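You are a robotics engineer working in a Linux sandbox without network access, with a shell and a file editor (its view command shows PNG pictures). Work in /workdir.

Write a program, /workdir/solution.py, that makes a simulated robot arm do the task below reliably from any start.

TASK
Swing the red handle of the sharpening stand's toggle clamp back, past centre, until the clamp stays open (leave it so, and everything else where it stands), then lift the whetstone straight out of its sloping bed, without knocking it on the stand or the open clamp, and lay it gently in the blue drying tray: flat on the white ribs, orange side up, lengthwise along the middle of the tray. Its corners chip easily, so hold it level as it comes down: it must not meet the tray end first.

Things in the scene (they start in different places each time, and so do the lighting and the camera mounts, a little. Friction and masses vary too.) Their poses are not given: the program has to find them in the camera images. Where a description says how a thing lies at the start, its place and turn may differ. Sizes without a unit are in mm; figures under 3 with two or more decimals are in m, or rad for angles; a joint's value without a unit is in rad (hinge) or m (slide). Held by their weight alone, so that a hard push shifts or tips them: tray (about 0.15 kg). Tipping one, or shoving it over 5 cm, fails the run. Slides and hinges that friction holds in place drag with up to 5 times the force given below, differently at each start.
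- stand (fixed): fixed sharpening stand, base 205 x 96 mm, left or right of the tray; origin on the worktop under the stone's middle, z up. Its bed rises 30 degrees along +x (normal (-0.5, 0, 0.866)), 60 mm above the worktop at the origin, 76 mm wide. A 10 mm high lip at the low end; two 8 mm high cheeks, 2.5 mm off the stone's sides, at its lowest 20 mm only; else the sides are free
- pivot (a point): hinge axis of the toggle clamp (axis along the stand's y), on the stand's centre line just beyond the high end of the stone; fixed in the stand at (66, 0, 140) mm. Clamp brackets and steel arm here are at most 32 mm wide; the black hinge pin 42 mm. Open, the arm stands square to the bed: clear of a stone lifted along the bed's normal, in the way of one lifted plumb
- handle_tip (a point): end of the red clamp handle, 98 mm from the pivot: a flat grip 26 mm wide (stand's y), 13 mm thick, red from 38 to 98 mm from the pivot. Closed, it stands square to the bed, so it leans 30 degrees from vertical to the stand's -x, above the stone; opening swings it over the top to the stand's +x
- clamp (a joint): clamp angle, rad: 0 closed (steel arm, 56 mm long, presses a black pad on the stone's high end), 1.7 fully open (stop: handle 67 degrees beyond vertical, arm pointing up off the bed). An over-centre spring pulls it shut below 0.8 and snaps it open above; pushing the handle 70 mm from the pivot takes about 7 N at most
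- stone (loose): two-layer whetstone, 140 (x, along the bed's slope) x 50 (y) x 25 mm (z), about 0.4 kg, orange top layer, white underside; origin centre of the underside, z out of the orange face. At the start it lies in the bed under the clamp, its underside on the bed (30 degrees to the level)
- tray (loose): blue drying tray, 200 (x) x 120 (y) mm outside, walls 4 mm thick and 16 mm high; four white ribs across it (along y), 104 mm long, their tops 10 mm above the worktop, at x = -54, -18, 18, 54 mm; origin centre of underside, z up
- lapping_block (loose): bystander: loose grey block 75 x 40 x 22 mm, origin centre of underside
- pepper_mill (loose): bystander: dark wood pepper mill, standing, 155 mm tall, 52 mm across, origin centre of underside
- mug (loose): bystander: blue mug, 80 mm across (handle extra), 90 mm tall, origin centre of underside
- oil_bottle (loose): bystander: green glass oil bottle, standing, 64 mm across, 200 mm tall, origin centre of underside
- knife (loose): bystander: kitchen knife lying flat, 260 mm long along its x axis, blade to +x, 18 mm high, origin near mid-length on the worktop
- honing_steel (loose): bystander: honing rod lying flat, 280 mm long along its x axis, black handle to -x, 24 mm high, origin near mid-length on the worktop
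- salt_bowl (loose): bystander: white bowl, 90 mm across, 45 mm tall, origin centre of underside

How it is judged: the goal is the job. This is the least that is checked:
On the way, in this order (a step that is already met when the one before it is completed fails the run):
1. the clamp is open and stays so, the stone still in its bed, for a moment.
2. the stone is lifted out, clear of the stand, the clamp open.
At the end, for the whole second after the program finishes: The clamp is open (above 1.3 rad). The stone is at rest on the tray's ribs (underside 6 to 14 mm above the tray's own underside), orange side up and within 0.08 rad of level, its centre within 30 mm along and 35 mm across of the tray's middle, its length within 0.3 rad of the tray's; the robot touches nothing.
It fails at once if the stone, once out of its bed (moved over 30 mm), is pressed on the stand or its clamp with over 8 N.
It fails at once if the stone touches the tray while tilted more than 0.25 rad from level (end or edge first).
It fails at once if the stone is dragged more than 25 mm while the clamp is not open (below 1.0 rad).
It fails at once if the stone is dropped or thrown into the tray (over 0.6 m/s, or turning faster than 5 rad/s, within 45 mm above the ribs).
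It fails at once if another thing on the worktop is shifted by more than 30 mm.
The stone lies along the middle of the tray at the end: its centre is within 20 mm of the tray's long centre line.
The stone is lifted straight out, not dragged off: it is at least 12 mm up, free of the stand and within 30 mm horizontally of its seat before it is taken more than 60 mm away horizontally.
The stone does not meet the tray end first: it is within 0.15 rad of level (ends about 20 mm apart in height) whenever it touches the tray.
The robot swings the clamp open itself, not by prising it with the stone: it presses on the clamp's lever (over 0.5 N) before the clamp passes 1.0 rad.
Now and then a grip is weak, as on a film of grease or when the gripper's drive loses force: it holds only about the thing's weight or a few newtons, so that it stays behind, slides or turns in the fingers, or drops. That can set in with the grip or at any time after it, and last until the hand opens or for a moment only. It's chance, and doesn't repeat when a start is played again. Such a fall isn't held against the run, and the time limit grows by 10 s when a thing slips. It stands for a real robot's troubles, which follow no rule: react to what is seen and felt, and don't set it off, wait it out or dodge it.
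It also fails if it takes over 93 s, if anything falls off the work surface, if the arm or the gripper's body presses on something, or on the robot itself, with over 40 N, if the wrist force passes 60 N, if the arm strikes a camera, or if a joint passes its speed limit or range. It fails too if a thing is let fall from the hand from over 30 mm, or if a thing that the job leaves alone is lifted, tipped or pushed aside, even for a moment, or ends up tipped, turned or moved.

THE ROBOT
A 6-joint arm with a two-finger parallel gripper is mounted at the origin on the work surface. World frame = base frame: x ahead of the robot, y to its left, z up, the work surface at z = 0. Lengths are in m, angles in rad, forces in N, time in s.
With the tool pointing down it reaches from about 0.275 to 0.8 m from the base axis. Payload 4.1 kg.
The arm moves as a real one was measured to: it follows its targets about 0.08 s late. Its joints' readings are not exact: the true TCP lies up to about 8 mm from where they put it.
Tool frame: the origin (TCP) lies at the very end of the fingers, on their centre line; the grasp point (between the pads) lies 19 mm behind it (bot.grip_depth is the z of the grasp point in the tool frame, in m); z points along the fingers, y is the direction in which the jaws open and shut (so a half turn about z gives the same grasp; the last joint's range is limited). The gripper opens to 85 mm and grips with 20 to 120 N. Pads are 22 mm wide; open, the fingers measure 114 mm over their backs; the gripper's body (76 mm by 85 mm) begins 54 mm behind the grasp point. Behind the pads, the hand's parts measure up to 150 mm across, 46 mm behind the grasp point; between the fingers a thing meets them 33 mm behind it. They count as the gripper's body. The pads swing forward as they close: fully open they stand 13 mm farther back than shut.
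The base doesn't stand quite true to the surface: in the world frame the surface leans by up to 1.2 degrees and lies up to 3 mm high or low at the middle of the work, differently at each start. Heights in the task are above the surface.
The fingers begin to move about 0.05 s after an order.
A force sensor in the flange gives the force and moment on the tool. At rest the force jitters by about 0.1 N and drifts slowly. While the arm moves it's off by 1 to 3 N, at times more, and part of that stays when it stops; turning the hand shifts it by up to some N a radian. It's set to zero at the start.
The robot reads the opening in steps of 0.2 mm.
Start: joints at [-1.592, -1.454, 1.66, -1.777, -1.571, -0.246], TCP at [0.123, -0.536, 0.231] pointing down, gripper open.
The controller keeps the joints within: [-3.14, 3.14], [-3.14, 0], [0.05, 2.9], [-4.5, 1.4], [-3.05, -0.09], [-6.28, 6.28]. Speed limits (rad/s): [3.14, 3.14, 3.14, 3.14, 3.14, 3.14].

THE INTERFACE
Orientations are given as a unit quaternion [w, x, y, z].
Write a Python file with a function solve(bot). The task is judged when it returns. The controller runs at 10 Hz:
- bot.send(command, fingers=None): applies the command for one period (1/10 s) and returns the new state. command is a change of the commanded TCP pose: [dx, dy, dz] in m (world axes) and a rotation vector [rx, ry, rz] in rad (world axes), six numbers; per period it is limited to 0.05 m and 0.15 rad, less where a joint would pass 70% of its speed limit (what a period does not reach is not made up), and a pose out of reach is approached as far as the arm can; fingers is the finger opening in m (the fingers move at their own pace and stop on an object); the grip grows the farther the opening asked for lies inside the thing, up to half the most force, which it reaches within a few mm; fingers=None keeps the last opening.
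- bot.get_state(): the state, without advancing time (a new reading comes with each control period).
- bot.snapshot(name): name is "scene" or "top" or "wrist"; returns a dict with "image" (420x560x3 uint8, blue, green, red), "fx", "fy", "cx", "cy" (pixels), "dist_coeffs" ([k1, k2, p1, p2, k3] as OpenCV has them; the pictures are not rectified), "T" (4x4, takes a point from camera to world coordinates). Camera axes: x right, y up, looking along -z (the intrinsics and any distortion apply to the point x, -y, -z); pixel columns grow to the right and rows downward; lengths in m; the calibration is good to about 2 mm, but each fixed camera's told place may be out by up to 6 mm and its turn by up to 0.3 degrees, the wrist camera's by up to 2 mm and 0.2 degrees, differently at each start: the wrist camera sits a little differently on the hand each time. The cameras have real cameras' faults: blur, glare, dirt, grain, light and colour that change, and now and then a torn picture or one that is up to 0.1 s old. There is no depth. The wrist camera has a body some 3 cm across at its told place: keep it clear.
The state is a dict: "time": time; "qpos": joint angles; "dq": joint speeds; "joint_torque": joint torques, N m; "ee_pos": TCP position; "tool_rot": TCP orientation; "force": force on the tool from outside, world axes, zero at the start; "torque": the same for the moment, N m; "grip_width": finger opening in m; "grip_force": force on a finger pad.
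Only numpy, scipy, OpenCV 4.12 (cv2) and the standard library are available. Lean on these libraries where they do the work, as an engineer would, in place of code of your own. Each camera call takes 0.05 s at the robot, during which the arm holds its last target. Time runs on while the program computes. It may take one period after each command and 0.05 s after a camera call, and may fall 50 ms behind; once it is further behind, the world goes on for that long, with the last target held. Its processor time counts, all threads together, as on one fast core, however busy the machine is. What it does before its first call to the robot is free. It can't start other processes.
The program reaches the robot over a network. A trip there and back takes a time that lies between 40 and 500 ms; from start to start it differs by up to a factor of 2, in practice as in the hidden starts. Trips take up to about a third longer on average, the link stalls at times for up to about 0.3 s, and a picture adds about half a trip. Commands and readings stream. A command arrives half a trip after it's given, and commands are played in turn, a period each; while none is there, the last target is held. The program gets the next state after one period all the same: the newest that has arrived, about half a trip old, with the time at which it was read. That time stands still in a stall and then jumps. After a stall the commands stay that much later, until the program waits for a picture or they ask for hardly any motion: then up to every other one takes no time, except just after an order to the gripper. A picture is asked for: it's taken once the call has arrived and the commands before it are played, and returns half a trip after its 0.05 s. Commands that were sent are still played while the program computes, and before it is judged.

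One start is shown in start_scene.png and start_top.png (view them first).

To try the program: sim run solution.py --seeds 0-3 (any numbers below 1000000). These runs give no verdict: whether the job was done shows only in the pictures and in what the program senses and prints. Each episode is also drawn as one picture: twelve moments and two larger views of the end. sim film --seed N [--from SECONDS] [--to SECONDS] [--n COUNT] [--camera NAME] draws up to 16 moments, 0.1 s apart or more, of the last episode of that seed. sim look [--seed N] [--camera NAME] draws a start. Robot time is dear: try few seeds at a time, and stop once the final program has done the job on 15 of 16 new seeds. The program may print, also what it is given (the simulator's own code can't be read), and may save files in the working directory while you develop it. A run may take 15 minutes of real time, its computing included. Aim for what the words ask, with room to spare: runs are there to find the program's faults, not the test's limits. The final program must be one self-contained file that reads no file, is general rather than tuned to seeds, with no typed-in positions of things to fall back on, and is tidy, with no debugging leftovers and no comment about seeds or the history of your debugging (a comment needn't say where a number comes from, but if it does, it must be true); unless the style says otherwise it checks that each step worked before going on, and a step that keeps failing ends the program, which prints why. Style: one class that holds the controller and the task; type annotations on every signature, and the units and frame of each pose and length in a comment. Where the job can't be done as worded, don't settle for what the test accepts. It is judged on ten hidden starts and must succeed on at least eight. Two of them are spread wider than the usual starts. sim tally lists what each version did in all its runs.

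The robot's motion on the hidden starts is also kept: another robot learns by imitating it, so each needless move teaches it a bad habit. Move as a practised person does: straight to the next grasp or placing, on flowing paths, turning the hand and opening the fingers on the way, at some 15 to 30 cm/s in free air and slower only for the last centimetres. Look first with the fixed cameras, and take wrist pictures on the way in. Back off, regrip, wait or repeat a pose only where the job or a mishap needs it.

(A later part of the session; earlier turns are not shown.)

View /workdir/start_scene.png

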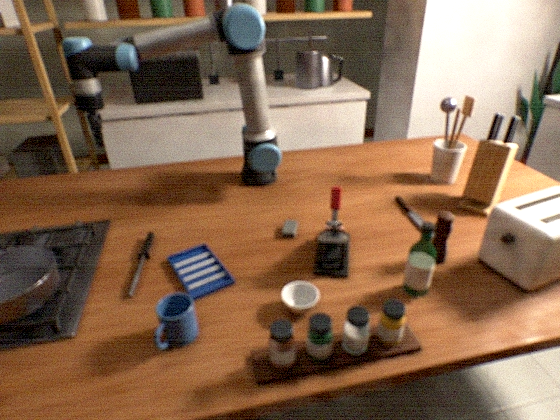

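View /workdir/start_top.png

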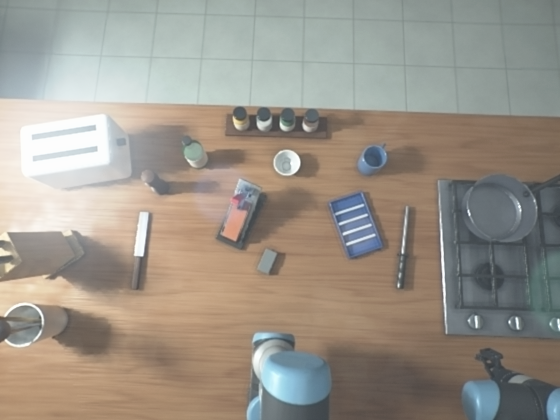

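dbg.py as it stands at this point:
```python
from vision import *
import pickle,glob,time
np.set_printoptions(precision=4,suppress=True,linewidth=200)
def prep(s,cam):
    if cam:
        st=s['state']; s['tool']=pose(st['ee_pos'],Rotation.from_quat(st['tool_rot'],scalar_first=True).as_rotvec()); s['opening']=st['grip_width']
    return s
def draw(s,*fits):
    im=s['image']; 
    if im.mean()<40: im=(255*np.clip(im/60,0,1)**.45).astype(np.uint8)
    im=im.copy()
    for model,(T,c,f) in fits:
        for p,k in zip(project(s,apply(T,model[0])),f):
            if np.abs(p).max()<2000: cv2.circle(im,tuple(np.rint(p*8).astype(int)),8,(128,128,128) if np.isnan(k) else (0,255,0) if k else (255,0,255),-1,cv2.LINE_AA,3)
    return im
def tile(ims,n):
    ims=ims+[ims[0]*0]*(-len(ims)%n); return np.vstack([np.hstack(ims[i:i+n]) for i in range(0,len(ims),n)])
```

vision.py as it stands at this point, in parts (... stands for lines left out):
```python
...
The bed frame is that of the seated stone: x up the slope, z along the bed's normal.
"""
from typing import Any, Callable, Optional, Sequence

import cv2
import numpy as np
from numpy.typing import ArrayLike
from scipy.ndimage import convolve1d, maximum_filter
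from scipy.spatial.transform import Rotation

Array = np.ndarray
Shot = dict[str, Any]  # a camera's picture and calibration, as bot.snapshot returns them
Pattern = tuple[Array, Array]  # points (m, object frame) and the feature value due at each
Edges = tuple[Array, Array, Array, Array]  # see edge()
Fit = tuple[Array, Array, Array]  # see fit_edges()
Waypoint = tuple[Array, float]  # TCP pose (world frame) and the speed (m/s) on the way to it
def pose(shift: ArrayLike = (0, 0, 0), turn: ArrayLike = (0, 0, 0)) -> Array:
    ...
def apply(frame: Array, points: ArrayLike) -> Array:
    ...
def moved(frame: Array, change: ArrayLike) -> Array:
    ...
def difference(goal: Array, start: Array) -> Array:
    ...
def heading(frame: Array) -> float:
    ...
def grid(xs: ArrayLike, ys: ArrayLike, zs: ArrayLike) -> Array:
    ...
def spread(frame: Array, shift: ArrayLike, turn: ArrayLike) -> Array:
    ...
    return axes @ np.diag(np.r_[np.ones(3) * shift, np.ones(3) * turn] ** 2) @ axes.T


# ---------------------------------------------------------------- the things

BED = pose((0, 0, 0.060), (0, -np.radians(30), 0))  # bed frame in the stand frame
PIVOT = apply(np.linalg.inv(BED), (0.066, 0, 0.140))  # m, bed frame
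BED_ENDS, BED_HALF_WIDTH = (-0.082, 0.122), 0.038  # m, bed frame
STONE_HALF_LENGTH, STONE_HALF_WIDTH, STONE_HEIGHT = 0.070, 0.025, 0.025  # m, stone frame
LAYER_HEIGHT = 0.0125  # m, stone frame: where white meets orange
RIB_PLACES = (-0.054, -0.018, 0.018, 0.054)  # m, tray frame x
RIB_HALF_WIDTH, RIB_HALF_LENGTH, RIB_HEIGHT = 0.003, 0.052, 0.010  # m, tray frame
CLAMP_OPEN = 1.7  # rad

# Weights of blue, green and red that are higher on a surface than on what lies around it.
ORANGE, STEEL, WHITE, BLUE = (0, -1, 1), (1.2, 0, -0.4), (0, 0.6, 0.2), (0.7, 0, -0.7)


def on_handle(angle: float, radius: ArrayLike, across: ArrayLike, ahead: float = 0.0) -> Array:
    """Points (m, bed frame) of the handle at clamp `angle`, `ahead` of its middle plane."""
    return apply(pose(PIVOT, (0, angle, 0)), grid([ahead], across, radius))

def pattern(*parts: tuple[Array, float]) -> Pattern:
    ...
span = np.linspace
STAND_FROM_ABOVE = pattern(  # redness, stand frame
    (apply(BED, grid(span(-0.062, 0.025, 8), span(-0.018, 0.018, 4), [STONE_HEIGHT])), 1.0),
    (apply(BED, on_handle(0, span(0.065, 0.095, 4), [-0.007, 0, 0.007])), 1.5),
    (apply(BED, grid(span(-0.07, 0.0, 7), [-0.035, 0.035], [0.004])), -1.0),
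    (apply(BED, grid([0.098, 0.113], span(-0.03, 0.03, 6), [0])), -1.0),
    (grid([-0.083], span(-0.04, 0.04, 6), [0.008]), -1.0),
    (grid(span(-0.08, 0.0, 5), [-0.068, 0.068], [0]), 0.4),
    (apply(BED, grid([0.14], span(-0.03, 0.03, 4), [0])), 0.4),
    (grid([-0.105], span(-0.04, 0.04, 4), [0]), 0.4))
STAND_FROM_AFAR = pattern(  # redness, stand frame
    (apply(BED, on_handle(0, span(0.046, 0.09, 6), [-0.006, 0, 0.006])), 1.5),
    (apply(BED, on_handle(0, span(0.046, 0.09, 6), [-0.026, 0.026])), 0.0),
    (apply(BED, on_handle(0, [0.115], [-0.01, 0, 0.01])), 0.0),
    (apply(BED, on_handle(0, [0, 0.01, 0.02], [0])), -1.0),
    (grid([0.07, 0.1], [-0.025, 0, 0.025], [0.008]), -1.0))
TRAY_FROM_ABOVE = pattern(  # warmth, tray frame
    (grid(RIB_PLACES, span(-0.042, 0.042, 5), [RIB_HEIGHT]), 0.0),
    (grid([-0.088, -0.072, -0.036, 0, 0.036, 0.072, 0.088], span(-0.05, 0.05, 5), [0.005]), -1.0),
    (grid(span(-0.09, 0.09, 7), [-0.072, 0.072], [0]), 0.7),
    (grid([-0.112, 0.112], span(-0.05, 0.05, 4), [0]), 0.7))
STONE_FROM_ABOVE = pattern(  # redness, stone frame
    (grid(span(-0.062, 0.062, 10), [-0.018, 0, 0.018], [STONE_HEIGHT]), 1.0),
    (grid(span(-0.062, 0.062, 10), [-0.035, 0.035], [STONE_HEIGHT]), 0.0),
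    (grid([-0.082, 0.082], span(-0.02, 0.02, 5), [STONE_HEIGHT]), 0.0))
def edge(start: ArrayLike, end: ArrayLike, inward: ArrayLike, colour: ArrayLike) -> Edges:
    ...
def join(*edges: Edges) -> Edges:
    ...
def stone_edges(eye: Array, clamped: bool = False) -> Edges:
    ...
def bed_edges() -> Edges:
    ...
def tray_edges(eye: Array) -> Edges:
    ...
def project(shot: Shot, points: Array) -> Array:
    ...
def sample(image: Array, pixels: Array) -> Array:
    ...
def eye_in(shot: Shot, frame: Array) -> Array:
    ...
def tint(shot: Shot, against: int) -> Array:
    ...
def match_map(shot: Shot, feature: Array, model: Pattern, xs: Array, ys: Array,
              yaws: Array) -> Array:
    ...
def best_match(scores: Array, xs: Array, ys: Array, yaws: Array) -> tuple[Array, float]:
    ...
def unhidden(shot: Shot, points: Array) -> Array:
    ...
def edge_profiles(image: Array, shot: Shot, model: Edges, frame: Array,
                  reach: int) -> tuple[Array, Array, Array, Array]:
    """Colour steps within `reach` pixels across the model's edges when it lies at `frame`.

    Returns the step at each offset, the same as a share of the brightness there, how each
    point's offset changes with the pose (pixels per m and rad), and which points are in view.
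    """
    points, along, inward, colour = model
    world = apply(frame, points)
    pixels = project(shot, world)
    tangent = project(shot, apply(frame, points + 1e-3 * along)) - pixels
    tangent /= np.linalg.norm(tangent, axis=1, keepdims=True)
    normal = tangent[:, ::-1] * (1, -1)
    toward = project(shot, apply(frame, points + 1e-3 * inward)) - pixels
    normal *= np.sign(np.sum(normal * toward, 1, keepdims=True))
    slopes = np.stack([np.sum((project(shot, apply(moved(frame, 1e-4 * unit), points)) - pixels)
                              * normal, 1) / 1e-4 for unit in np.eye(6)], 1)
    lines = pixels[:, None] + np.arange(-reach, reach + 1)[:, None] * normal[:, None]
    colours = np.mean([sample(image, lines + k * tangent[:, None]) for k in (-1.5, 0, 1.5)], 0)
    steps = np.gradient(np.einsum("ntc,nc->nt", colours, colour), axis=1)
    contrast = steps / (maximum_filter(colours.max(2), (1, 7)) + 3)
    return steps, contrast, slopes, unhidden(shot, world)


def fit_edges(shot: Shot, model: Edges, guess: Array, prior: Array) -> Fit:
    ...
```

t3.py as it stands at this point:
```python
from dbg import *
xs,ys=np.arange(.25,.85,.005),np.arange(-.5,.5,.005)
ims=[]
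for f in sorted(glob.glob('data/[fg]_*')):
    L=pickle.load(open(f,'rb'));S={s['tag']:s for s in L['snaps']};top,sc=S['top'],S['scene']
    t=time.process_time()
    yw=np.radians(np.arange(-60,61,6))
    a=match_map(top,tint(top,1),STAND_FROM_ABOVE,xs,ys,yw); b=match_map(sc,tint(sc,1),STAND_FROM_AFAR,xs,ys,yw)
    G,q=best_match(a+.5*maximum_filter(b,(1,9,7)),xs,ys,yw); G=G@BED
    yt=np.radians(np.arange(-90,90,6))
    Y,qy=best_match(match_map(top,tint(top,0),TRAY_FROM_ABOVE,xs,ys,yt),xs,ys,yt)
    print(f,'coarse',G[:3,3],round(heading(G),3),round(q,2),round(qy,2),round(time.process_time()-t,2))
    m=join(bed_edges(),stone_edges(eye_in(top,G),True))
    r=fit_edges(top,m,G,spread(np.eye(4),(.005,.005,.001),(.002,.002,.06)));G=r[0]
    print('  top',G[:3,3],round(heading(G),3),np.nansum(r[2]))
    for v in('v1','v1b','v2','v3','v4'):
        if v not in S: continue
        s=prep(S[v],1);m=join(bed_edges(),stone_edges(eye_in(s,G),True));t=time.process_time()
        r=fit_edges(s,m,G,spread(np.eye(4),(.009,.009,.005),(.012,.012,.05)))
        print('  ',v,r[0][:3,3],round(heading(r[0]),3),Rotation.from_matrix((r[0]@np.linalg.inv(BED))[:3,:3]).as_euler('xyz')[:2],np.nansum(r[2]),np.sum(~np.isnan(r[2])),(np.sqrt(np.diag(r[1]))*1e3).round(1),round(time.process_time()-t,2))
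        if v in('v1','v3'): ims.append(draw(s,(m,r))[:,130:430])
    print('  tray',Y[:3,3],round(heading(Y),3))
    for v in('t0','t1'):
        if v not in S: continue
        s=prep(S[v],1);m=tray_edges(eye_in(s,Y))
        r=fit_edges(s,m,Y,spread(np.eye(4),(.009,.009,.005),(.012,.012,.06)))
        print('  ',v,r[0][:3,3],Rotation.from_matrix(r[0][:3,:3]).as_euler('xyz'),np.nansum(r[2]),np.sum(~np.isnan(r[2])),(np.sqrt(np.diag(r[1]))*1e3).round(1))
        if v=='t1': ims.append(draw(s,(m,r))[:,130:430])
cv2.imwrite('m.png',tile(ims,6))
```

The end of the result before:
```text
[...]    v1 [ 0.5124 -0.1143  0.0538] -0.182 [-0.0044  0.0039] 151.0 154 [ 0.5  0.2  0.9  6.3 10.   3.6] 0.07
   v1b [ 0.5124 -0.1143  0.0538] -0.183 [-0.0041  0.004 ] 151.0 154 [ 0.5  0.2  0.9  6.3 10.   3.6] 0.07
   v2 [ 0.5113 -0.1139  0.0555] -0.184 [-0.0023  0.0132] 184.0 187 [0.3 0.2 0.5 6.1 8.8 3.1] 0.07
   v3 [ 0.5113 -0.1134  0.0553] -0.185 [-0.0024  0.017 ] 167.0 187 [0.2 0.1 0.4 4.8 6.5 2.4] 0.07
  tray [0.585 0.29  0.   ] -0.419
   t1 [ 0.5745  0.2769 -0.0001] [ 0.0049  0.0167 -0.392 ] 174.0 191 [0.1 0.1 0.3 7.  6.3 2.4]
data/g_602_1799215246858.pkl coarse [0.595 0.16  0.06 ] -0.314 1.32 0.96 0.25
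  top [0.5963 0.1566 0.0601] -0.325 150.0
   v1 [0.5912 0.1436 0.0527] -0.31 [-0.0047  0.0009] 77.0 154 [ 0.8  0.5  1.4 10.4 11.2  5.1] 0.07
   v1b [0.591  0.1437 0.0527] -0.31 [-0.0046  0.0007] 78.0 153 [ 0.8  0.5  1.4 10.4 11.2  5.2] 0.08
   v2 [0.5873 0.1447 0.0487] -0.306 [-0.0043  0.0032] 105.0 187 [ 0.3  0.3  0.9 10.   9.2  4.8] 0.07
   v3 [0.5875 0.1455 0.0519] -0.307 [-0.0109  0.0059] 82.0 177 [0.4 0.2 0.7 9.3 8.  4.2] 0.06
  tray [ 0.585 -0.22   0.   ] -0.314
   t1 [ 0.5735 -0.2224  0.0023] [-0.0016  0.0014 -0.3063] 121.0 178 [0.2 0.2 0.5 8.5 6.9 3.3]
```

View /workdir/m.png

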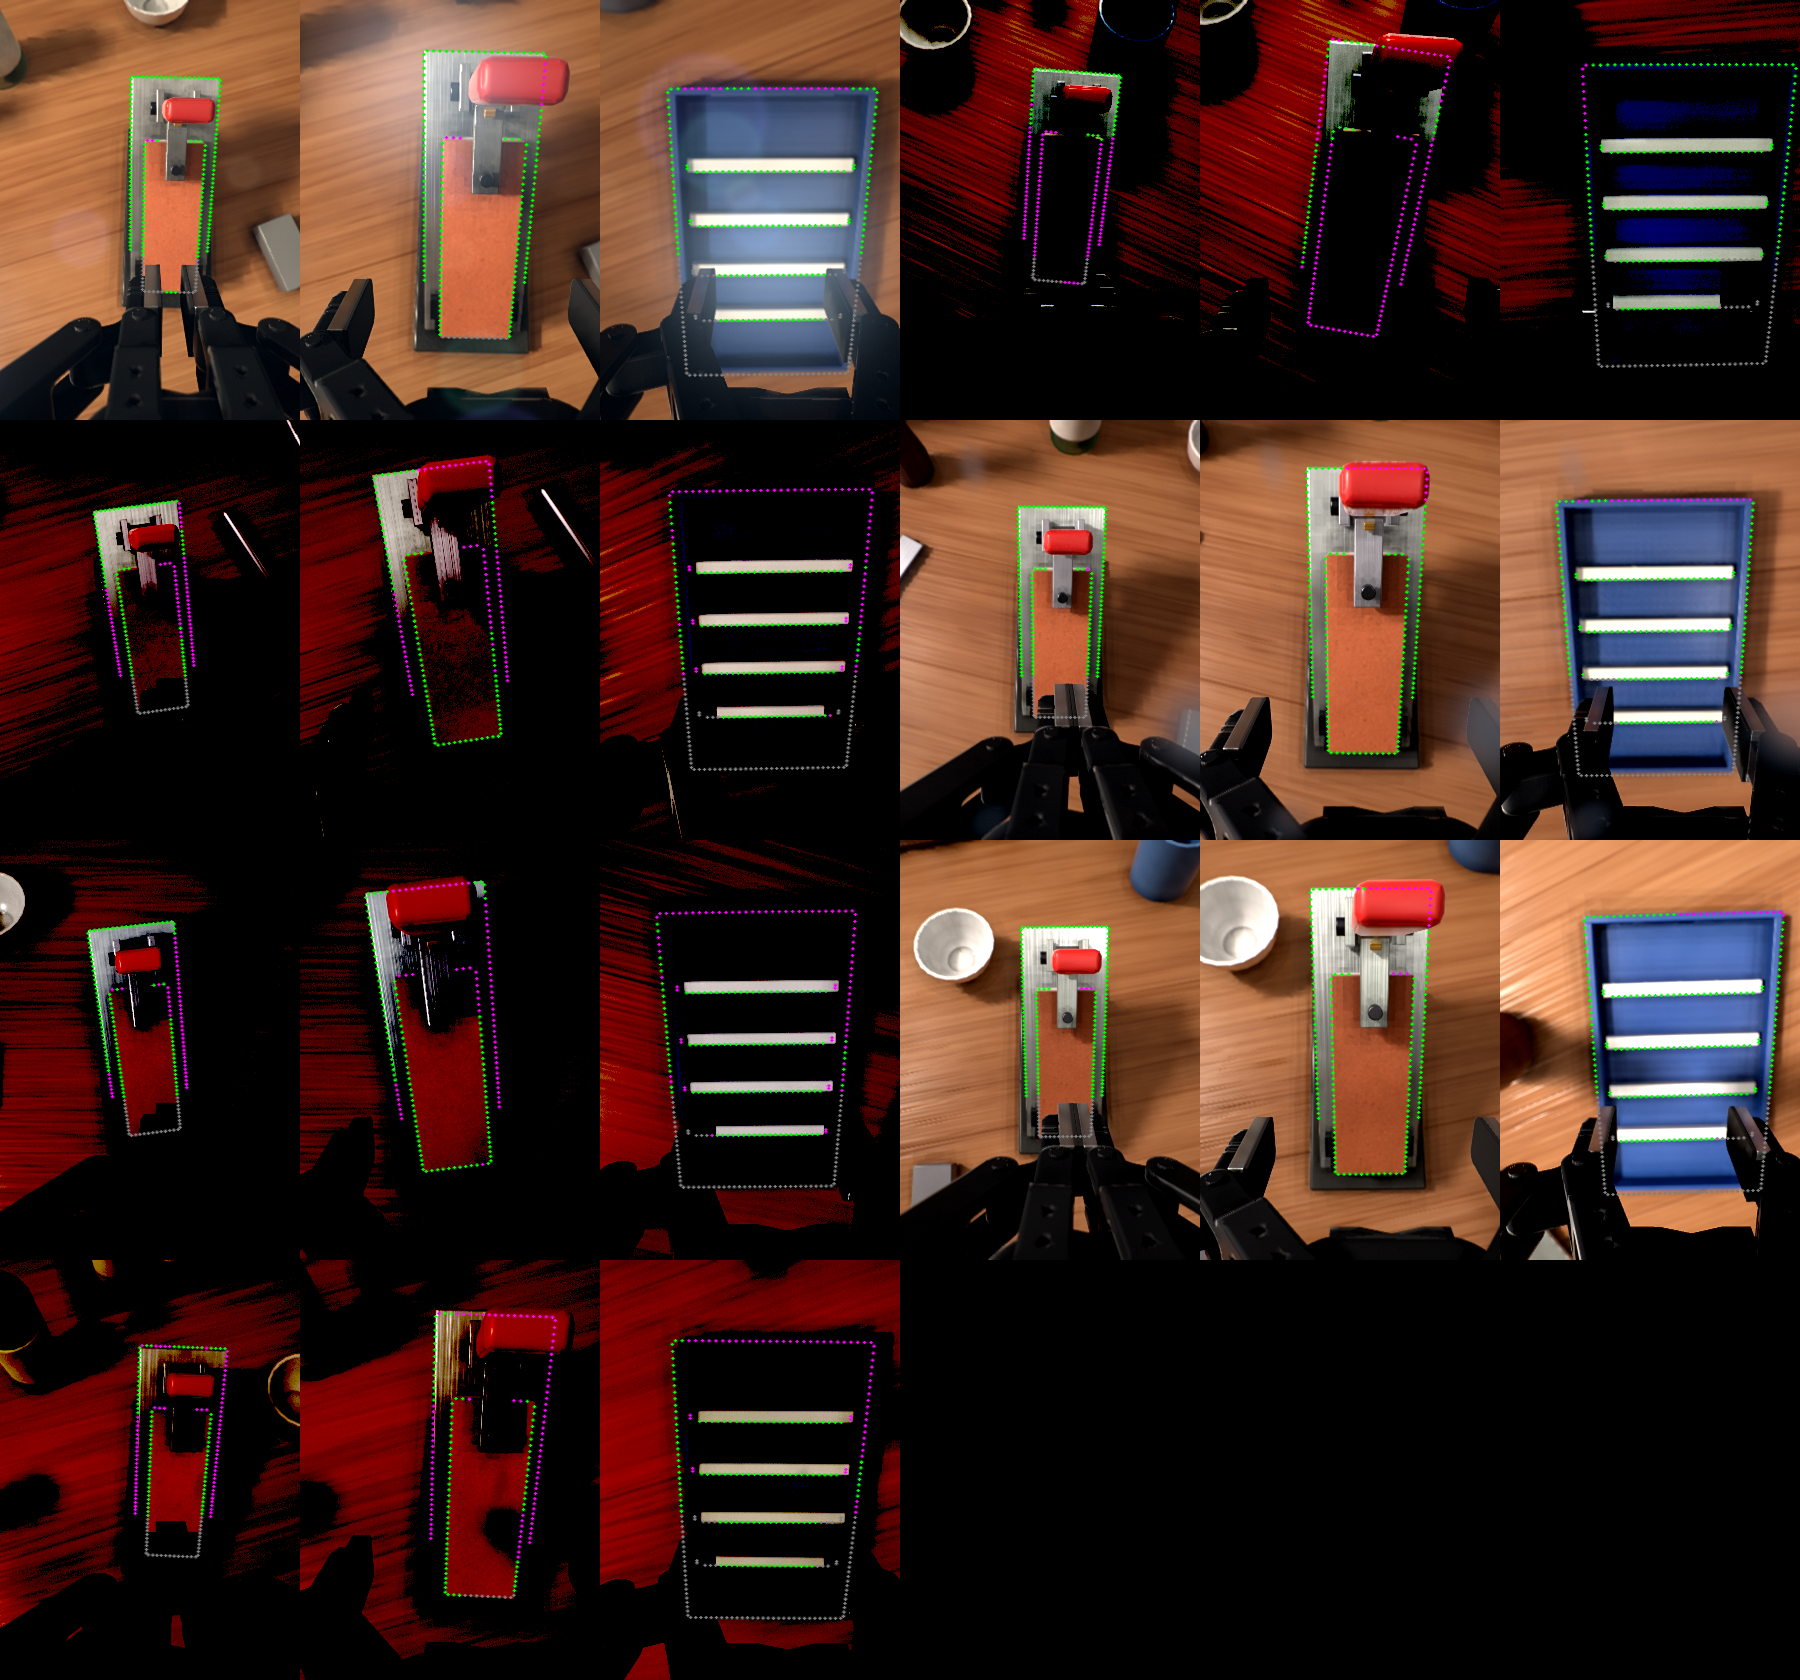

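```bash
cd /workdir; python3 - <<'E'
s=open('vision.py').read()
s=s.replace("(0.7, 0, -0.7)","(1, 0, -0.35)")
s=s.replace('np.gradient(np.einsum("ntc,nc->nt", colours, colour), axis=1)','np.gradient(np.maximum(np.einsum("ntc,nc->nt", colours, colour), 0), axis=1)')
a=s.index("    # Polish")
s=s[:a]+'''    # Polish: robust least squares on the distances to the nearest colour steps. A seventh
    # unknown is how far (pixels) exposure eats into every outline, which would pass for depth.
    stiffness = block_diag(stiffness, (0.8 if image.mean() < 25 else 0.3) ** -2)
    shrink = 0.0
    for _ in range(5):
        steps, contrast, slopes, shown = edge_profiles(image, shot, model, frame, 4)
        slopes = np.c_[slopes, np.ones(len(rows))]
        peak = steps[:, 2:-2].argmax(1) + 2
        before, top, after = (steps[rows, peak + k] for k in (-1, 0, 1))
        miss = (peak - 4 - shrink
                + 0.5 * (before - after) / np.minimum(before - 2 * top + after, -1e-6))
        found = shown & (contrast[rows, peak] > 0.025) & (top >= np.maximum(before, after))
        weight = found / (1 + (miss / 0.7) ** 2) / 1.2 ** 2
        covariance = np.linalg.inv(stiffness + slopes.T * weight @ slopes)
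        change = covariance @ (slopes.T @ (weight * miss)
                               - stiffness @ np.r_[difference(frame, guess), shrink])
        frame, shrink = moved(frame, change[:6]), shrink + change[6]
    global DBG; DBG=(miss,found,shrink)
    return frame, covariance[:6, :6], np.where(shown, found & (abs(miss) < 1.2), np.nan)

'''
s=s.replace("from scipy.ndimage","from scipy.linalg import block_diag\nfrom scipy.ndimage")
open('vision.py','w').write(s)
E
cat > t4.py <<'E'
from dbg import *
import vision as V
Ls=[pickle.load(open(f,'rb')) for f in sorted(glob.glob('data/[fg]_*'))]
def run(kind):
    o=[];ex=[]
    for k in(0,3,5):
        L=Ls[k];S={s['tag']:s for s in L['snaps']}
        c=L['b' if kind=='t' else 'a'][1];G=pose((*c[:2],0),(0,0,c[2]))
        if kind!='t':G=G@BED
        for v in (('t0','t1') if kind=='t' else('v1','v2','v3','v4')):
            if v not in S:continue
            s=prep(S[v],1);m=V.tray_edges(eye_in(s,G)) if kind=='t' else join(V.bed_edges(),V.stone_edges(eye_in(s,G)))
            r=fit_edges(s,m,G,spread(np.eye(4),(.009,.009,.007),(.03,.03,.05)));mi,f,sh=V.DBG
            o.append(np.mean(np.minimum(mi[f]**2,2)));ex.append((round(r[0][2,3]*1e3,1),round(-np.arcsin(r[0][2,0])+(0 if kind=='t' else np.pi/6),3),round(sh,2)))
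    return np.mean(o).round(3),[tuple(map(float,e)) for e in ex]
for w in(.002,.0025,.003,.0035,.004): V.RIB_HALF_WIDTH=w;print('rib',w,*run('t'))
for w in(.120,.121,.122,.123,.124): V.BED_ENDS=(0,w);print('end',w,*run('s'))
V.BED_ENDS=(0,.122)
for w in(.010,.0125,.015,.017): V.LAYER_HEIGHT=w;print('layer',w,*run('s'))
S={s['tag']:s for s in Ls[3]['snaps']};o=[]
for v in('v1','t1','v2'):
    s=prep(S[v],1);im=cv2.resize((255*(s['image'][240:380,170:450]/255)**.6).astype(np.uint8),None,fx=4,fy=4,interpolation=cv2.INTER_CUBIC)
    for p in project(s,apply(s['tool'],grid([-.011,.011],[-s['opening']/2,s['opening']/2],[0,-.005,-.01,-.015]))): cv2.circle(im,tuple(((p-(170,240)+.5)*4).astype(int)),2,(0,255,0),-1)
    o.append(im)
cv2.imwrite('z.png',np.vstack(o))
E
export OMP_NUM_THREADS=1; python3 t4.py
cat > kin.py <<'E'
from vision import *
from scipy.optimize import least_squares
d=[.1625,0,0,.1333,.0997,.0996];a=[0,-.425,-.3922,0,0,0];al=[np.pi/2,0,0,np.pi/2,-np.pi/2,0]
def fks(q):
    T=pose(turn=(0,0,np.pi));o=[]
    for i in range(6): T=T@pose((0,0,d[i]),(0,0,q[i]))@pose((a[i],0,0),(al[i],0,0));o.append(T)
    return o
q0=np.array([-1.5921,-1.4535,1.66,-1.7773,-1.5708,-0.2461]);T0=pose((.1226,-.5361,.2313),Rotation.from_quat([0,.782,-.6233,0],scalar_first=True).as_rotvec())
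X=np.linalg.inv(fks(q0)[-1])@T0
def ik(T,q): r=least_squares(lambda q:difference(T,fks(q)[-1]@X),q);return r.x,r.cost
if __name__=='__main__':
    np.set_printoptions(precision=3,suppress=True);print(X)
    for x,y,yaw in((.486,.12,-.3),(.41,.05,0),(.38,.1,.4),(.38,.1,-.4),(.38,-.12,-.5),(.38,-.12,.5),(.36,.05,0),(.68,.3,0),(.68,-.35,.4)):
        for p in((-.005,0,.17),(0,0,.005),(.157,0,.07)):
            q,c=ik(pose((x,y,0),(0,0,yaw))@BED@pose(p,(np.pi,0,0)),np.array([0,-1.9,2.3,-2.4,-1.6,0]));print(x,y,yaw,p,q,round(c,6),fks(q)[4][:3,3])
E
python3 kin.py
```

View /workdir/z.png

```text
rib 0.002 0.114 [(-9.5, -0.002, -0.44), (-7.9, 0.016, 0.1), (-2.4, 0.023, 0.04), (-1.1, 0.021, 0.0)]
rib 0.0025 0.194 [(-9.1, 0.003, -0.39), (-8.1, 0.019, -0.24), (-2.4, 0.024, 0.01), (-1.2, 0.023, -0.25)]
rib 0.003 0.207 [(-8.9, 0.004, -0.33), (-8.2, 0.023, -0.51), (-2.8, 0.03, -0.45), (-1.3, 0.026, -0.56)]
rib 0.0035 0.074 [(-8.4, 0.007, -0.19), (-8.3, 0.021, -0.34), (-2.8, 0.029, -0.41), (-1.4, 0.025, -0.45)]
rib 0.004 0.022 [(-7.9, 0.009, -0.01), (-8.0, 0.017, -0.01), (-2.6, 0.025, -0.13), (-1.3, 0.023, -0.19)]
end 0.12 0.073 [(59.4, 0.016, 0.24), (60.8, 0.025, 0.31), (57.7, 0.013, 0.21), (62.2, -0.04, 0.45), (55.8, 0.013, 0.04), (59.8, 0.029, 0.41), (54.5, 0.016, 0.03), (54.8, 0.017, 0.01), (60.6, 0.043, 0.52), (54.3, 0.026, -0.03)]
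end 0.121 0.109 [(58.5, -0.002, 0.27), (59.0, 0.018, 0.18), (56.4, 0.01, 0.05), (61.1, -0.024, 0.39), (56.4, 0.004, 0.2), (58.0, 0.013, 0.31), (55.1, 0.014, 0.12), (55.0, 0.012, 0.08), (58.6, 0.036, 0.37), (54.4, 0.026, -0.01)]
end 0.122 0.096 [(56.9, -0.009, 0.17), (57.5, 0.009, 0.1), (56.4, 0.003, 0.22), (59.9, -0.008, 0.27), (55.9, 0.004, 0.19), (56.0, 0.006, 0.17), (55.5, 0.012, 0.18), (55.2, 0.006, 0.19), (56.8, 0.019, 0.28), (55.8, 0.022, 0.2)]
end 0.123 0.078 [(54.8, -0.001, -0.03), (55.9, -0.0, 0.02), (55.4, 0.009, 0.06), (58.5, 0.007, 0.1), (54.2, 0.014, 0.02), (53.8, 0.011, -0.03), (54.2, 0.017, -0.02), (54.0, 0.012, 0.09), (54.7, 0.02, 0.1), (54.8, 0.024, 0.06)]
end 0.124 0.088 [(52.8, 0.007, -0.24), (54.2, -0.006, -0.09), (54.3, 0.016, -0.11), (57.3, 0.019, -0.0), (52.7, 0.024, -0.12), (51.6, 0.017, -0.23), (53.1, 0.021, -0.2), (52.8, 0.019, -0.02), (52.6, 0.024, -0.08), (53.4, 0.027, -0.16)]
layer 0.01 0.098 [(56.9, -0.006, 0.17), (57.3, 0.011, 0.08), (56.5, 0.004, 0.24), (59.7, -0.007, 0.2), (56.2, 0.004, 0.23), (56.1, 0.005, 0.18), (55.4, 0.011, 0.18), (55.5, 0.007, 0.21), (56.7, 0.025, 0.25), (55.6, 0.021, 0.18)]
layer 0.0125 0.096 [(56.9, -0.009, 0.17), (57.5, 0.009, 0.1), (56.4, 0.003, 0.22), (59.9, -0.008, 0.27), (55.9, 0.004, 0.19), (56.0, 0.006, 0.17), (55.5, 0.012, 0.18), (55.2, 0.006, 0.19), (56.8, 0.019, 0.28), (55.8, 0.022, 0.2)]
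layer 0.015 0.067 [(56.7, -0.006, 0.15), (57.6, 0.007, 0.12), (56.3, 0.004, 0.18), (59.5, -0.005, 0.17), (55.5, 0.006, 0.13), (55.9, 0.009, 0.15), (55.5, 0.013, 0.18), (55.1, 0.006, 0.17), (56.8, 0.02, 0.27), (56.0, 0.023, 0.22)]
layer 0.017 0.062 [(56.6, -0.003, 0.12), (57.7, 0.005, 0.13), (56.2, 0.004, 0.15), (59.1, -0.0, 0.06), (55.2, 0.008, 0.09), (55.9, 0.011, 0.13), (55.6, 0.014, 0.18), (54.8, 0.007, 0.14), (56.8, 0.021, 0.27), (56.0, 0.024, 0.22)]
[[-0.     1.    -0.    -0.001]
 [-1.    -0.     0.    -0.   ]
 [ 0.     0.     1.     0.173]
 [ 0.     0.     0.     1.   ]]
0.486 0.12 -0.3 (-0.005, 0, 0.17) [ 0.185 -1.917  2.356 -2.482 -1.806  0.428] 0.0 [0.27  0.186 0.441]
0.486 0.12 -0.3 (0, 0, 0.005) [ 0.076 -1.421  2.418 -3.061 -1.755  0.329] 0.0 [0.353 0.16  0.301]
0.486 0.12 -0.3 (0.157, 0, 0.07) [-0.008 -1.51   2.044 -2.61  -1.715  0.255] 0.0 [0.452 0.13  0.435]
0.41 0.05 0 (-0.005, 0, 0.17) [-0.513 -2.517  2.555 -2.075 -1.323 -0.454] 0.0 [0.184 0.049 0.441]
0.41 0.05 0 (0, 0, 0.005) [-0.325 -1.705  2.71  -3.076 -1.41  -0.284] 0.0 [0.271 0.049 0.301]
0.41 0.05 0 (0.157, 0, 0.07) [-0.23  -1.746  2.265 -2.602 -1.457 -0.2  ] 0.0 [0.374 0.049 0.435]
0.38 0.1 0.4 (-0.005, 0, 0.17) [-0.817 -2.656  2.501 -1.614 -1.083 -1.168] 0.0 [0.172 0.011 0.441]
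0.38 0.1 0.4 (0, 0, 0.005) [-0.37  -1.843  2.752 -2.873 -1.215 -0.698] 0.0 [0.252 0.045 0.301]
0.38 0.1 0.4 (0.157, 0, 0.07) [-0.14  -1.818  2.305 -2.517 -1.311 -0.479] 0.0 [0.347 0.086 0.435]
0.38 0.1 -0.4 (-0.005, 0, 0.17) [ 0.277 -2.208  2.476 -2.263 -1.889  0.608] 0.0 [0.172 0.187 0.441]
0.38 0.1 -0.4 (0, 0, 0.005) [ 0.079 -1.657  2.661 -3.048 -1.803  0.423] 0.0 [0.252 0.154 0.301]
0.38 0.1 -0.4 (0.157, 0, 0.07) [-0.058 -1.787  2.292 -2.575 -1.739  0.299] 0.0 [0.347 0.113 0.435]
0.38 -0.12 -0.5 (-0.005, 0, 0.17) [-0.89  -2.566  2.566 -2.061 -1.379 -0.342] 0.0 [ 0.181 -0.012  0.441]
0.38 -0.12 -0.5 (0, 0, 0.005) [-0.737 -1.743  2.74  -3.08  -1.453 -0.206] 0.0 [ 0.258 -0.054  0.301]
0.38 -0.12 -0.5 (0.157, 0, 0.07) [-0.664 -1.786  2.297 -2.599 -1.489 -0.142] 0.0 [ 0.348 -0.103  0.435]
0.38 -0.12 0.5 (-0.005, 0, 0.17) [-1.372 -2.128  2.296 -1.569 -1.073 -1.915] 0.0 [ 0.182 -0.229  0.441]
0.38 -0.12 0.5 (0, 0, 0.005) [-1.059 -1.774  2.565 -2.369 -1.047 -1.557] 0.0 [ 0.258 -0.187  0.301]
0.38 -0.12 0.5 (0.157, 0, 0.07) [-0.739 -1.825  2.236 -2.169 -1.078 -1.192] 0.0 [ 0.349 -0.138  0.435]
0.36 0.05 0 (-0.005, 0, 0.17) [-0.851 -2.881  2.534 -1.587 -1.185 -0.779] 0.0 [0.134 0.049 0.441]
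0.36 0.05 0 (0, 0, 0.005) [-0.41  -1.932  2.828 -2.953 -1.37  -0.36 ] 0.0 [0.221 0.049 0.301]
0.36 0.05 0 (0.157, 0, 0.07) [-0.267 -1.898  2.37  -2.55  -1.438 -0.233] 0.0 [0.324 0.049 0.435]
0.68 0.3 0 (-0.005, 0, 0.17) [ 0.335 -1.349  1.838 -2.558 -1.736  0.293] 0.0 [0.454 0.299 0.441]
0.68 0.3 0 (0, 0, 0.005) [ 0.288 -0.999  1.751 -2.828 -1.713  0.251] 0.0 [0.541 0.299 0.301]
0.68 0.3 0 (0.157, 0, 0.07) [ 0.246 -0.971  1.301 -2.411 -1.693  0.214] 0.0 [0.644 0.299 0.435]
0.68 -0.35 0.4 (-0.005, 0, 0.17) [-0.957 -1.183  1.514 -2.023 -1.06  -1.325] 0.0 [ 0.472 -0.439  0.441]
0.68 -0.35 0.4 (0, 0, 0.005) [-0.829 -0.938  1.545 -2.369 -1.08  -1.18 ] 0.0 [ 0.552 -0.405  0.301]
0.68 -0.35 0.4 (0.157, 0, 0.07) [-0.693 -0.931  1.172 -2.072 -1.111 -1.032] 0.0 [ 0.647 -0.364  0.435]
```

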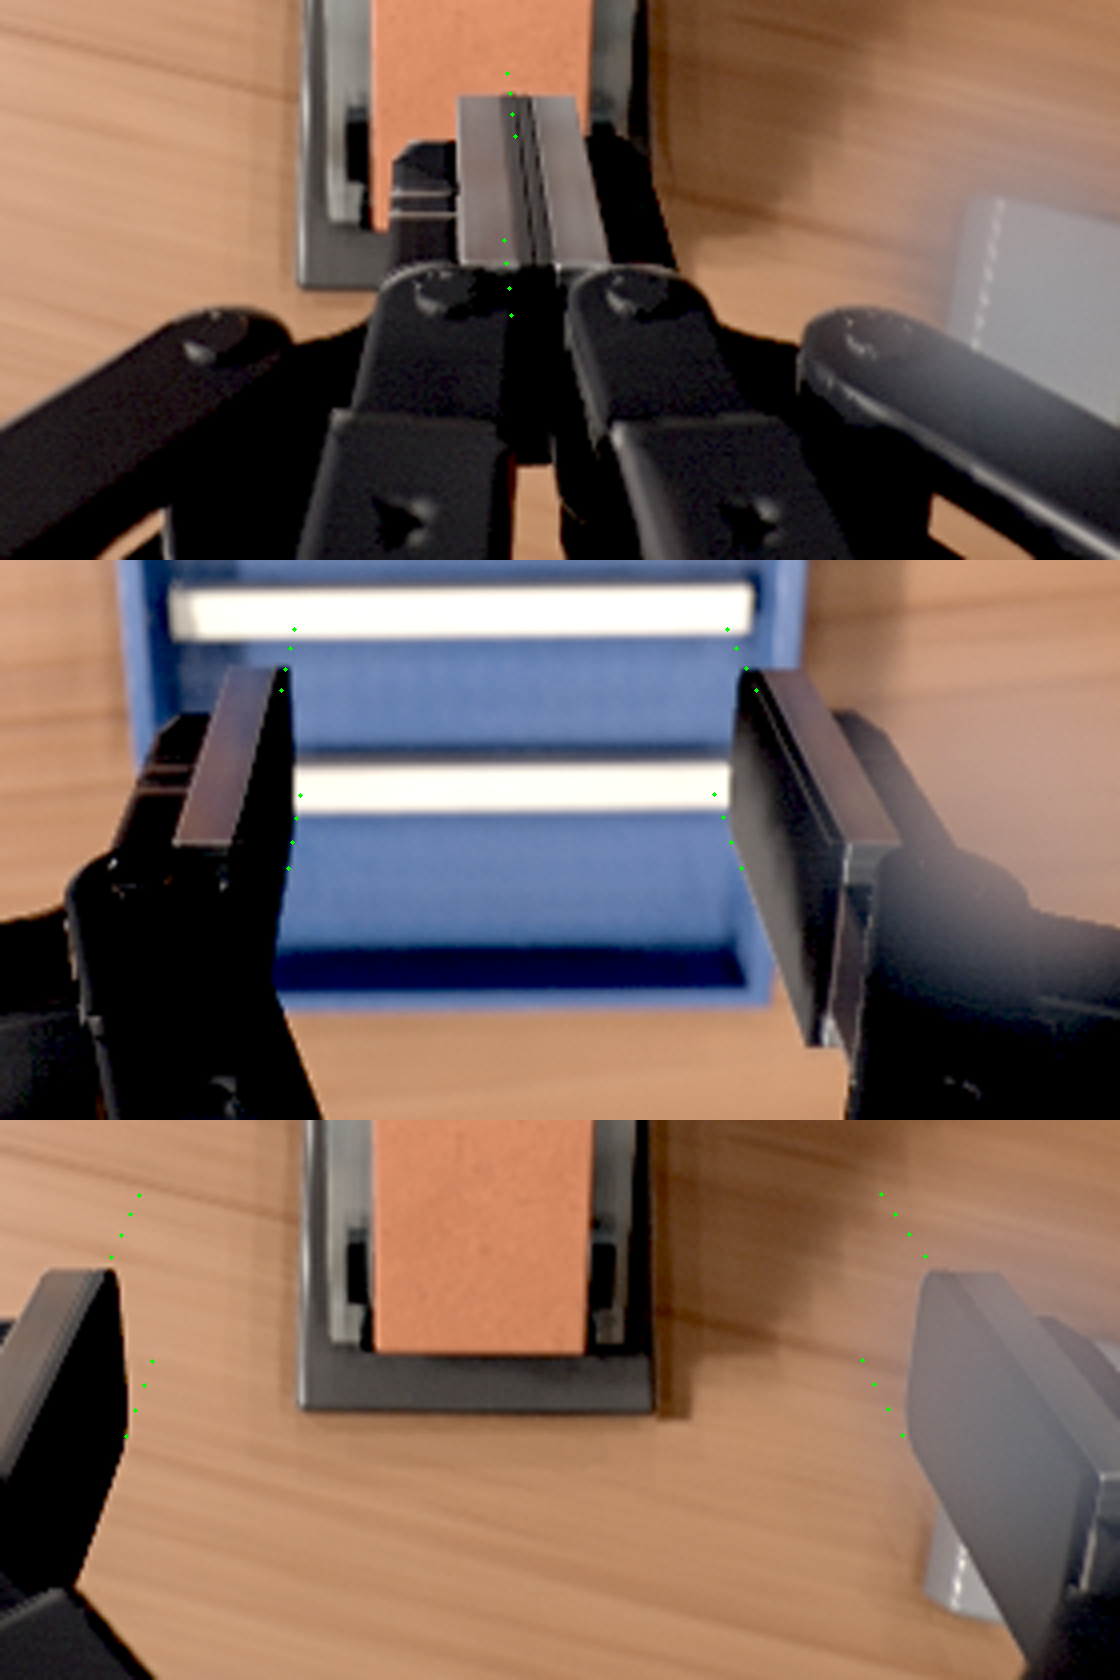

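```bash
cd /workdir; sed -i 's/BED_ENDS, BED_HALF_WIDTH = (-0.082, 0.122), 0.038/BED_END, BED_HALF_WIDTH = 0.123, 0.038/; s/BED_ENDS\[1\]/BED_END/; s/LAYER_HEIGHT = 0.0125/LAYER_HEIGHT = 0.016/; s/RIB_HEIGHT = 0.003,/RIB_HEIGHT = 0.004,/; /global DBG/d; s/^Waypoint = .*/Waypoint = tuple[Array, float, Optional[float]]  # see WhetstoneTask.glide()/' vision.py
cat > task.py <<'E'

# ---------------------------------------------------------------- the task

PERIOD = 0.1  # s
FREE, NEAR, CLOSE = 0.28, 0.16, 0.07  # m/s: in free air, near things, the last centimetres
TURN_RATE = 0.8  # rad/s
HAND_DOWN = pose(turn=(np.pi, 0, 0))  # TCP in a frame whose z it points against
TIP_SHUT, TIP_GRIPPING = 0.005, 0.009  # m: fingertips behind the TCP, shut and on the stone
PUSHING, WIDE, GRIPPING, RELEASED = 0.008, 0.078, 0.040, 0.066  # m: finger openings


class WhetstoneTask:
    """The arm's controller and the steps of the job."""

    def __init__(self, bot: Any) -> None:
        self.bot = bot
        self.state = bot.get_state()
        self.target = self.tool()  # commanded TCP pose, world frame
        self.bed = self.tray = self.stone = np.eye(4)  # poses, world frame, once seen
        self.bed_doubt = self.tray_doubt = np.eye(6)  # their covariances (m, rad, world axes)
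        self.in_hand = np.eye(4)  # pose of the held stone, tool frame

    def say(self, text: str) -> None:
        print(f"{self.state['time']:5.1f} s  {text}")

    def tool(self) -> Array:
        """The TCP's pose (world frame) as last read."""
        turn = Rotation.from_quat(self.state["tool_rot"], scalar_first=True).as_rotvec()
        return pose(self.state["ee_pos"], turn)

    def step(self, goal: Array, fingers: Optional[float] = None) -> None:
        """Command the TCP pose `goal` (world frame) and an opening (m) for one period."""
        self.state = self.bot.send(difference(goal, self.target), fingers)
        self.target = goal

    def glide(self, path: Sequence[Waypoint], stop: Optional[Callable[[], bool]] = None) -> bool:
        """Move through waypoints without halting; False if `stop` cut the move short.

        Each waypoint is a TCP pose (world frame), with the speed (m/s) and the finger opening
        (m, or None to keep it) for the way there.
        """
        start = self.target
        knots = np.array([np.zeros(6)] + [difference(goal, start) for goal, _, _ in path])
        legs = np.diff(knots, axis=0)
        spans = np.maximum(np.linalg.norm(legs[:, :3], axis=1) / [speed for _, speed, _ in path],
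                           np.linalg.norm(legs[:, 3:], axis=1) / TURN_RATE)
        times = np.r_[0, np.cumsum(spans + 1e-6)]
        ticks = PERIOD * np.arange(-2, np.ceil(times[-1] / PERIOD) + 3)
        track = np.stack([np.interp(ticks, times, column) for column in knots.T], 1)
        track = convolve1d(track, np.array([1, 3, 4, 3, 1]) / 12, axis=0, mode="nearest")
        for tick, change in zip(ticks[1:], track[1:]):
            leg = int(np.clip(np.searchsorted(times, tick) - 1, 0, len(path) - 1))
            self.step(moved(start, change), path[leg][2])
            if stop is not None and stop():
                return False
        return True

    def look(self, camera: str) -> Shot:
        """Take a picture; a wrist picture also carries the TCP's pose and the finger opening."""
        shot = dict(self.bot.snapshot(camera))
        self.state = self.bot.get_state()
        if camera == "wrist":
            shot.update(tool=self.tool(), opening=self.state["grip_width"])
        return shot

    def survey(self) -> None:
        xs, ys = np.arange(0.25, 0.85, 0.005), np.arange(-0.5, 0.5, 0.005)
        top, scene = self.look("top"), self.look("scene")
        yaws = np.radians(np.arange(-60, 61, 6))
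        above = match_map(top, tint(top, 1), STAND_FROM_ABOVE, xs, ys, yaws)
        afar = match_map(scene, tint(scene, 1), STAND_FROM_AFAR, xs, ys, yaws)
        stand, q = best_match(above + 0.5 * maximum_filter(afar, (1, 9, 7)), xs, ys, yaws)
        yaws = np.radians(np.arange(-90, 90, 6))
        self.tray, qt = best_match(match_map(top, tint(top, 0), TRAY_FROM_ABOVE, xs, ys, yaws), xs, ys, yaws)
        bed = stand @ BED
        self.bed = fit_edges(top, join(bed_edges(), stone_edges(eye_in(top, bed), True)), bed,
                             spread(stand, (0.005, 0.005, 0.001), (0.002, 0.002, 0.06)))[0]
        self.bed_doubt = spread(stand, (0.009, 0.009, 0.005), (0.012, 0.012, 0.035))
        self.tray_doubt = spread(self.tray, (0.009, 0.009, 0.005), (0.012, 0.012, 0.05))
        self.say(f"{q:.2f} {qt:.2f} {self.bed[:3,3]} {self.tray[:3,3]}")

    def over_bed(self, along: float, above: float) -> Array:
        return self.bed @ pose((along, 0, above)) @ HAND_DOWN

    def refine_bed(self, shot: Shot, clamped: bool) -> None:
        model = join(bed_edges(), stone_edges(eye_in(shot, self.bed), clamped))
        self.bed, doubt, found = fit_edges(shot, model, self.bed, self.bed_doubt)
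        self.bed_doubt = doubt + spread(self.bed, 0.001, 0.005)
        self.say(f"bed {self.bed[:3,3]} {np.nansum(found)} {np.sqrt(np.diag(doubt))}")

    def approach(self) -> None:
        view = self.bed @ pose(turn=(0, 0.14, 0)) @ pose((-0.005, 0, 0.17)) @ HAND_DOWN
        start, change = self.target, difference(view, self.target)
        ends = np.array([complex(*start[:2, 3]), complex(*view[:2, 3])])
        path = []
        for share in span(0, 1, 9)[1:]:
            goal = moved(start, share * change)
            place = (np.interp(share, (0, 1), abs(ends))
                     * np.exp(1j * np.interp(share, (0, 1), np.angle(ends))))
            goal[:3, 3] = place.real, place.imag, goal[2, 3] + 0.03 * np.sin(np.pi * share)
            path.append((goal, FREE, PUSHING))
        self.glide(path)
        self.refine_bed(self.look("wrist"), True)

    def open_clamp(self) -> None:
        def pushing(angle: float) -> Array:
            along, _, above = on_handle(angle, [0.076], [0], -0.0065)[0]
            return self.over_bed(along - 0.011, above - TIP_SHUT)
        path = [(pushing(-0.2), NEAR, None), (pushing(0.05), CLOSE, None)]
        path += [(pushing(a), 0.1, None) for a in (0.3, 0.6, 0.9, 1.2)]
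        path += [(self.over_bed(0.135, 0.110), NEAR, None), (self.over_bed(0.09, 0.118), NEAR, WIDE),
                 (self.over_bed(0.05, 0.115), NEAR, WIDE)]
        self.glide(path)
        self.refine_bed(self.look("wrist"), False)

    def grasp(self) -> None:
        self.stone = self.bed
        hold = pose((0, 0, 0.006 - TIP_GRIPPING)) @ HAND_DOWN
        self.in_hand = np.linalg.inv(hold)
        self.glide([(self.stone @ pose((0, 0, 0.055)) @ hold, NEAR, WIDE),
                    (self.stone @ pose((0, 0, 0.02)) @ hold, NEAR, WIDE), (self.stone @ hold, CLOSE, WIDE)])
        for _ in range(20):
            self.step(self.target, GRIPPING)
            if self.state["grip_force"] > 30:
                break

    def carry(self) -> None:
        hold = np.linalg.inv(self.in_hand)
        side = np.sign(apply(np.linalg.inv(self.tray), self.bed[:3, 3])[1])
        view = self.tray @ pose((0, side * 0.095, 0.105)) @ hold
        clear = self.stone @ pose((0.002, 0, 0.055)) @ hold
        aside = moved(clear, np.r_[0.35 * (view - clear)[:3, 3], 0, 0, 0])
        self.glide([(self.stone @ pose((0.001, 0, 0.015)) @ hold, CLOSE, None), (clear, NEAR, None),
                    (aside, FREE, None), (view, FREE, None)])
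        shot = self.look("wrist")
        self.tray, doubt, found = fit_edges(shot, tray_edges(eye_in(shot, self.tray)), self.tray, self.tray_doubt)
        self.say(f"tray {self.tray[:3,3]} {np.nansum(found)} {np.sqrt(np.diag(doubt))}")
        guess = shot["tool"] @ self.in_hand
        stone, doubt, found = fit_edges(shot, stone_edges(eye_in(shot, guess)), guess,
                                        spread(guess, (0.004, 0.001, 0.003), (0.005, 0.04, 0.005)))
        self.say(f"in hand {difference(np.linalg.inv(shot['tool']) @ stone, self.in_hand)} {np.nansum(found)}")
        self.in_hand = np.linalg.inv(shot["tool"]) @ stone

    def lay(self) -> None:
        def at(gap: float) -> Array:
            return self.tray @ pose((0, 0, RIB_HEIGHT + gap)) @ np.linalg.inv(self.in_hand)
        self.glide([(at(0.055), NEAR, None), (at(0.02), NEAR, None), (at(0.004), CLOSE, None)])
        for _ in range(4):
            self.step(self.target)
        base = self.state["force"][2]
        gap = 0.004
        while gap > -0.006 and self.state["force"][2] - base < 5:
            gap -= 0.0003
            self.step(at(gap))
        self.say(f"touch {gap}")
        for _ in range(6):
            self.step(self.target)
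        for _ in range(4):
            self.step(self.target, RELEASED)
        self.glide([(at(0.03), CLOSE, None), (at(0.10), NEAR, None)])
        self.look("wrist")

    def run(self) -> None:
        self.survey(); self.approach(); self.open_clamp(); self.grasp(); self.carry(); self.lay()


def solve(bot: Any) -> None:
    WhetstoneTask(bot).run()
E
cat > harness.py <<'E'

import pickle,time
np.set_printoptions(precision=4,suppress=True,linewidth=200)
class Rec:
    def __init__(s,bot): s.b=bot;s.log={'snaps':[],'states':[],'fits':[]};s.task=None;s.hook=None
    def get_state(s): return s.b.get_state()
    def send(s,c,f=None):
        if s.hook: f=s.hook(s,f)
        st=s.b.send(c,f);s.log['states'].append((st,moved(s.task.target,c),f));return st
    def snapshot(s,n):
        d=s.b.snapshot(n);s.log['snaps'].append(dict(d,tag=n,state=s.b.get_state()));return d
_fit=fit_edges
def solve(bot):
    global fit_edges
    r=Rec(bot)
    def fit_edges(shot,model,guess,prior):
        o=_fit(shot,model,guess,prior);r.log['fits'].append((shot,model,guess,prior,o));return o
    t=r.task=Task(r);r.hook=getattr(t,'hook',None)
    try: t.run()
    finally:
        n='data/r_%d.pkl'%(time.time()*1000%1e9);pickle.dump(r.log,open(n,'wb'));print(n)
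Task=WhetstoneTask
E
cat > x_touch.py <<'E'
class Task(WhetstoneTask):
    def grasp(self):
        self.glide([(self.over_bed(0,.05),NEAR,.060),(self.over_bed(0,-.002),CLOSE,.060)])
        for _ in range(6): self.step(self.target)
        f0=self.state['force'].copy();h=-.002
        while h>-.02 and (self.state['force']-f0)@self.bed[:3,2]<6:
            h-=.0002;self.step(self.over_bed(0,h))
            if (self.state['force']-f0)@self.bed[:3,2]>1: print('h',round(h,4),apply(np.linalg.inv(self.bed),self.state['ee_pos']),(self.state['force']-f0)@self.bed[:3,:3],self.state['grip_width'])
        for _ in range(7): self.step(self.target)
        print('h',round(h,4),apply(np.linalg.inv(self.bed),self.state['ee_pos']),(self.state['force']-f0)@self.bed[:3,:3])
        super().grasp()
E
cat vision.py task.py harness.py x_touch.py > dev.py; sim run dev.py --seeds 2,21
```

```text
seed 2: ran (26.74 s, 0.45 s of it while the program computed)
  peaks (forces smoothed over 0.04 s; joint_speed as a share of its limit): {'wrist_N': 55.2, 'joint_speed': 0.37}
  printed:
      0.7 s  1.37 0.95 [0.483  0.1179 0.0601] [ 0.51  -0.255  0.   ]
      5.0 s  bed [0.4706 0.112  0.0558] 168.0 [0.0006 0.0003 0.0014 0.0062 0.0084 0.0031]
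      8.4 s  bed [0.4706 0.1119 0.0555] 159.0 [0.0005 0.0002 0.0012 0.0051 0.0077 0.0024]
    h -0.006 [ 0.      0.     -0.0051] [-2.2163 -2.2615  9.0629] 0.060112
    h -0.006 [ 0.0001  0.0001 -0.0053] [-11.5686  -8.7959  38.7587]
     17.9 s  tray [ 0.4973 -0.2539 -0.0074] 128.0 [0.0003 0.0004 0.0009 0.007  0.0067 0.0028]
     17.9 s  in hand [-0.0034  0.0003  0.0015  0.0004 -0.0206 -0.0051] 45.0
     22.4 s  touch -0.0028999999999999985
    data/r_215725828.pkl
seed 21: stopped at 11.66 s: the force at the wrist passed 60 N (11.66 s, 0.21 s of it while the program computed)
  peaks (forces smoothed over 0.04 s; joint_speed as a share of its limit): {'wrist_N': 62.09, 'joint_speed': 0.19}
  printed:
      1.1 s  1.32 0.96 [0.5958 0.1566 0.06  ] [ 0.585 -0.22   0.   ]
      5.8 s  bed [0.5934 0.1435 0.0571] 80.0 [0.001  0.0005 0.0042 0.0106 0.0107 0.0052]
      9.5 s  bed [0.5896 0.1441 0.0509] 82.0 [0.0006 0.0004 0.0026 0.0101 0.0097 0.0047]
    data/r_215712651.pkl
seed 2 drawn, picture: /workdir/pics/film_11_2.png
seed 21 drawn, picture: /workdir/pics/film_11_21.png
2 run
```

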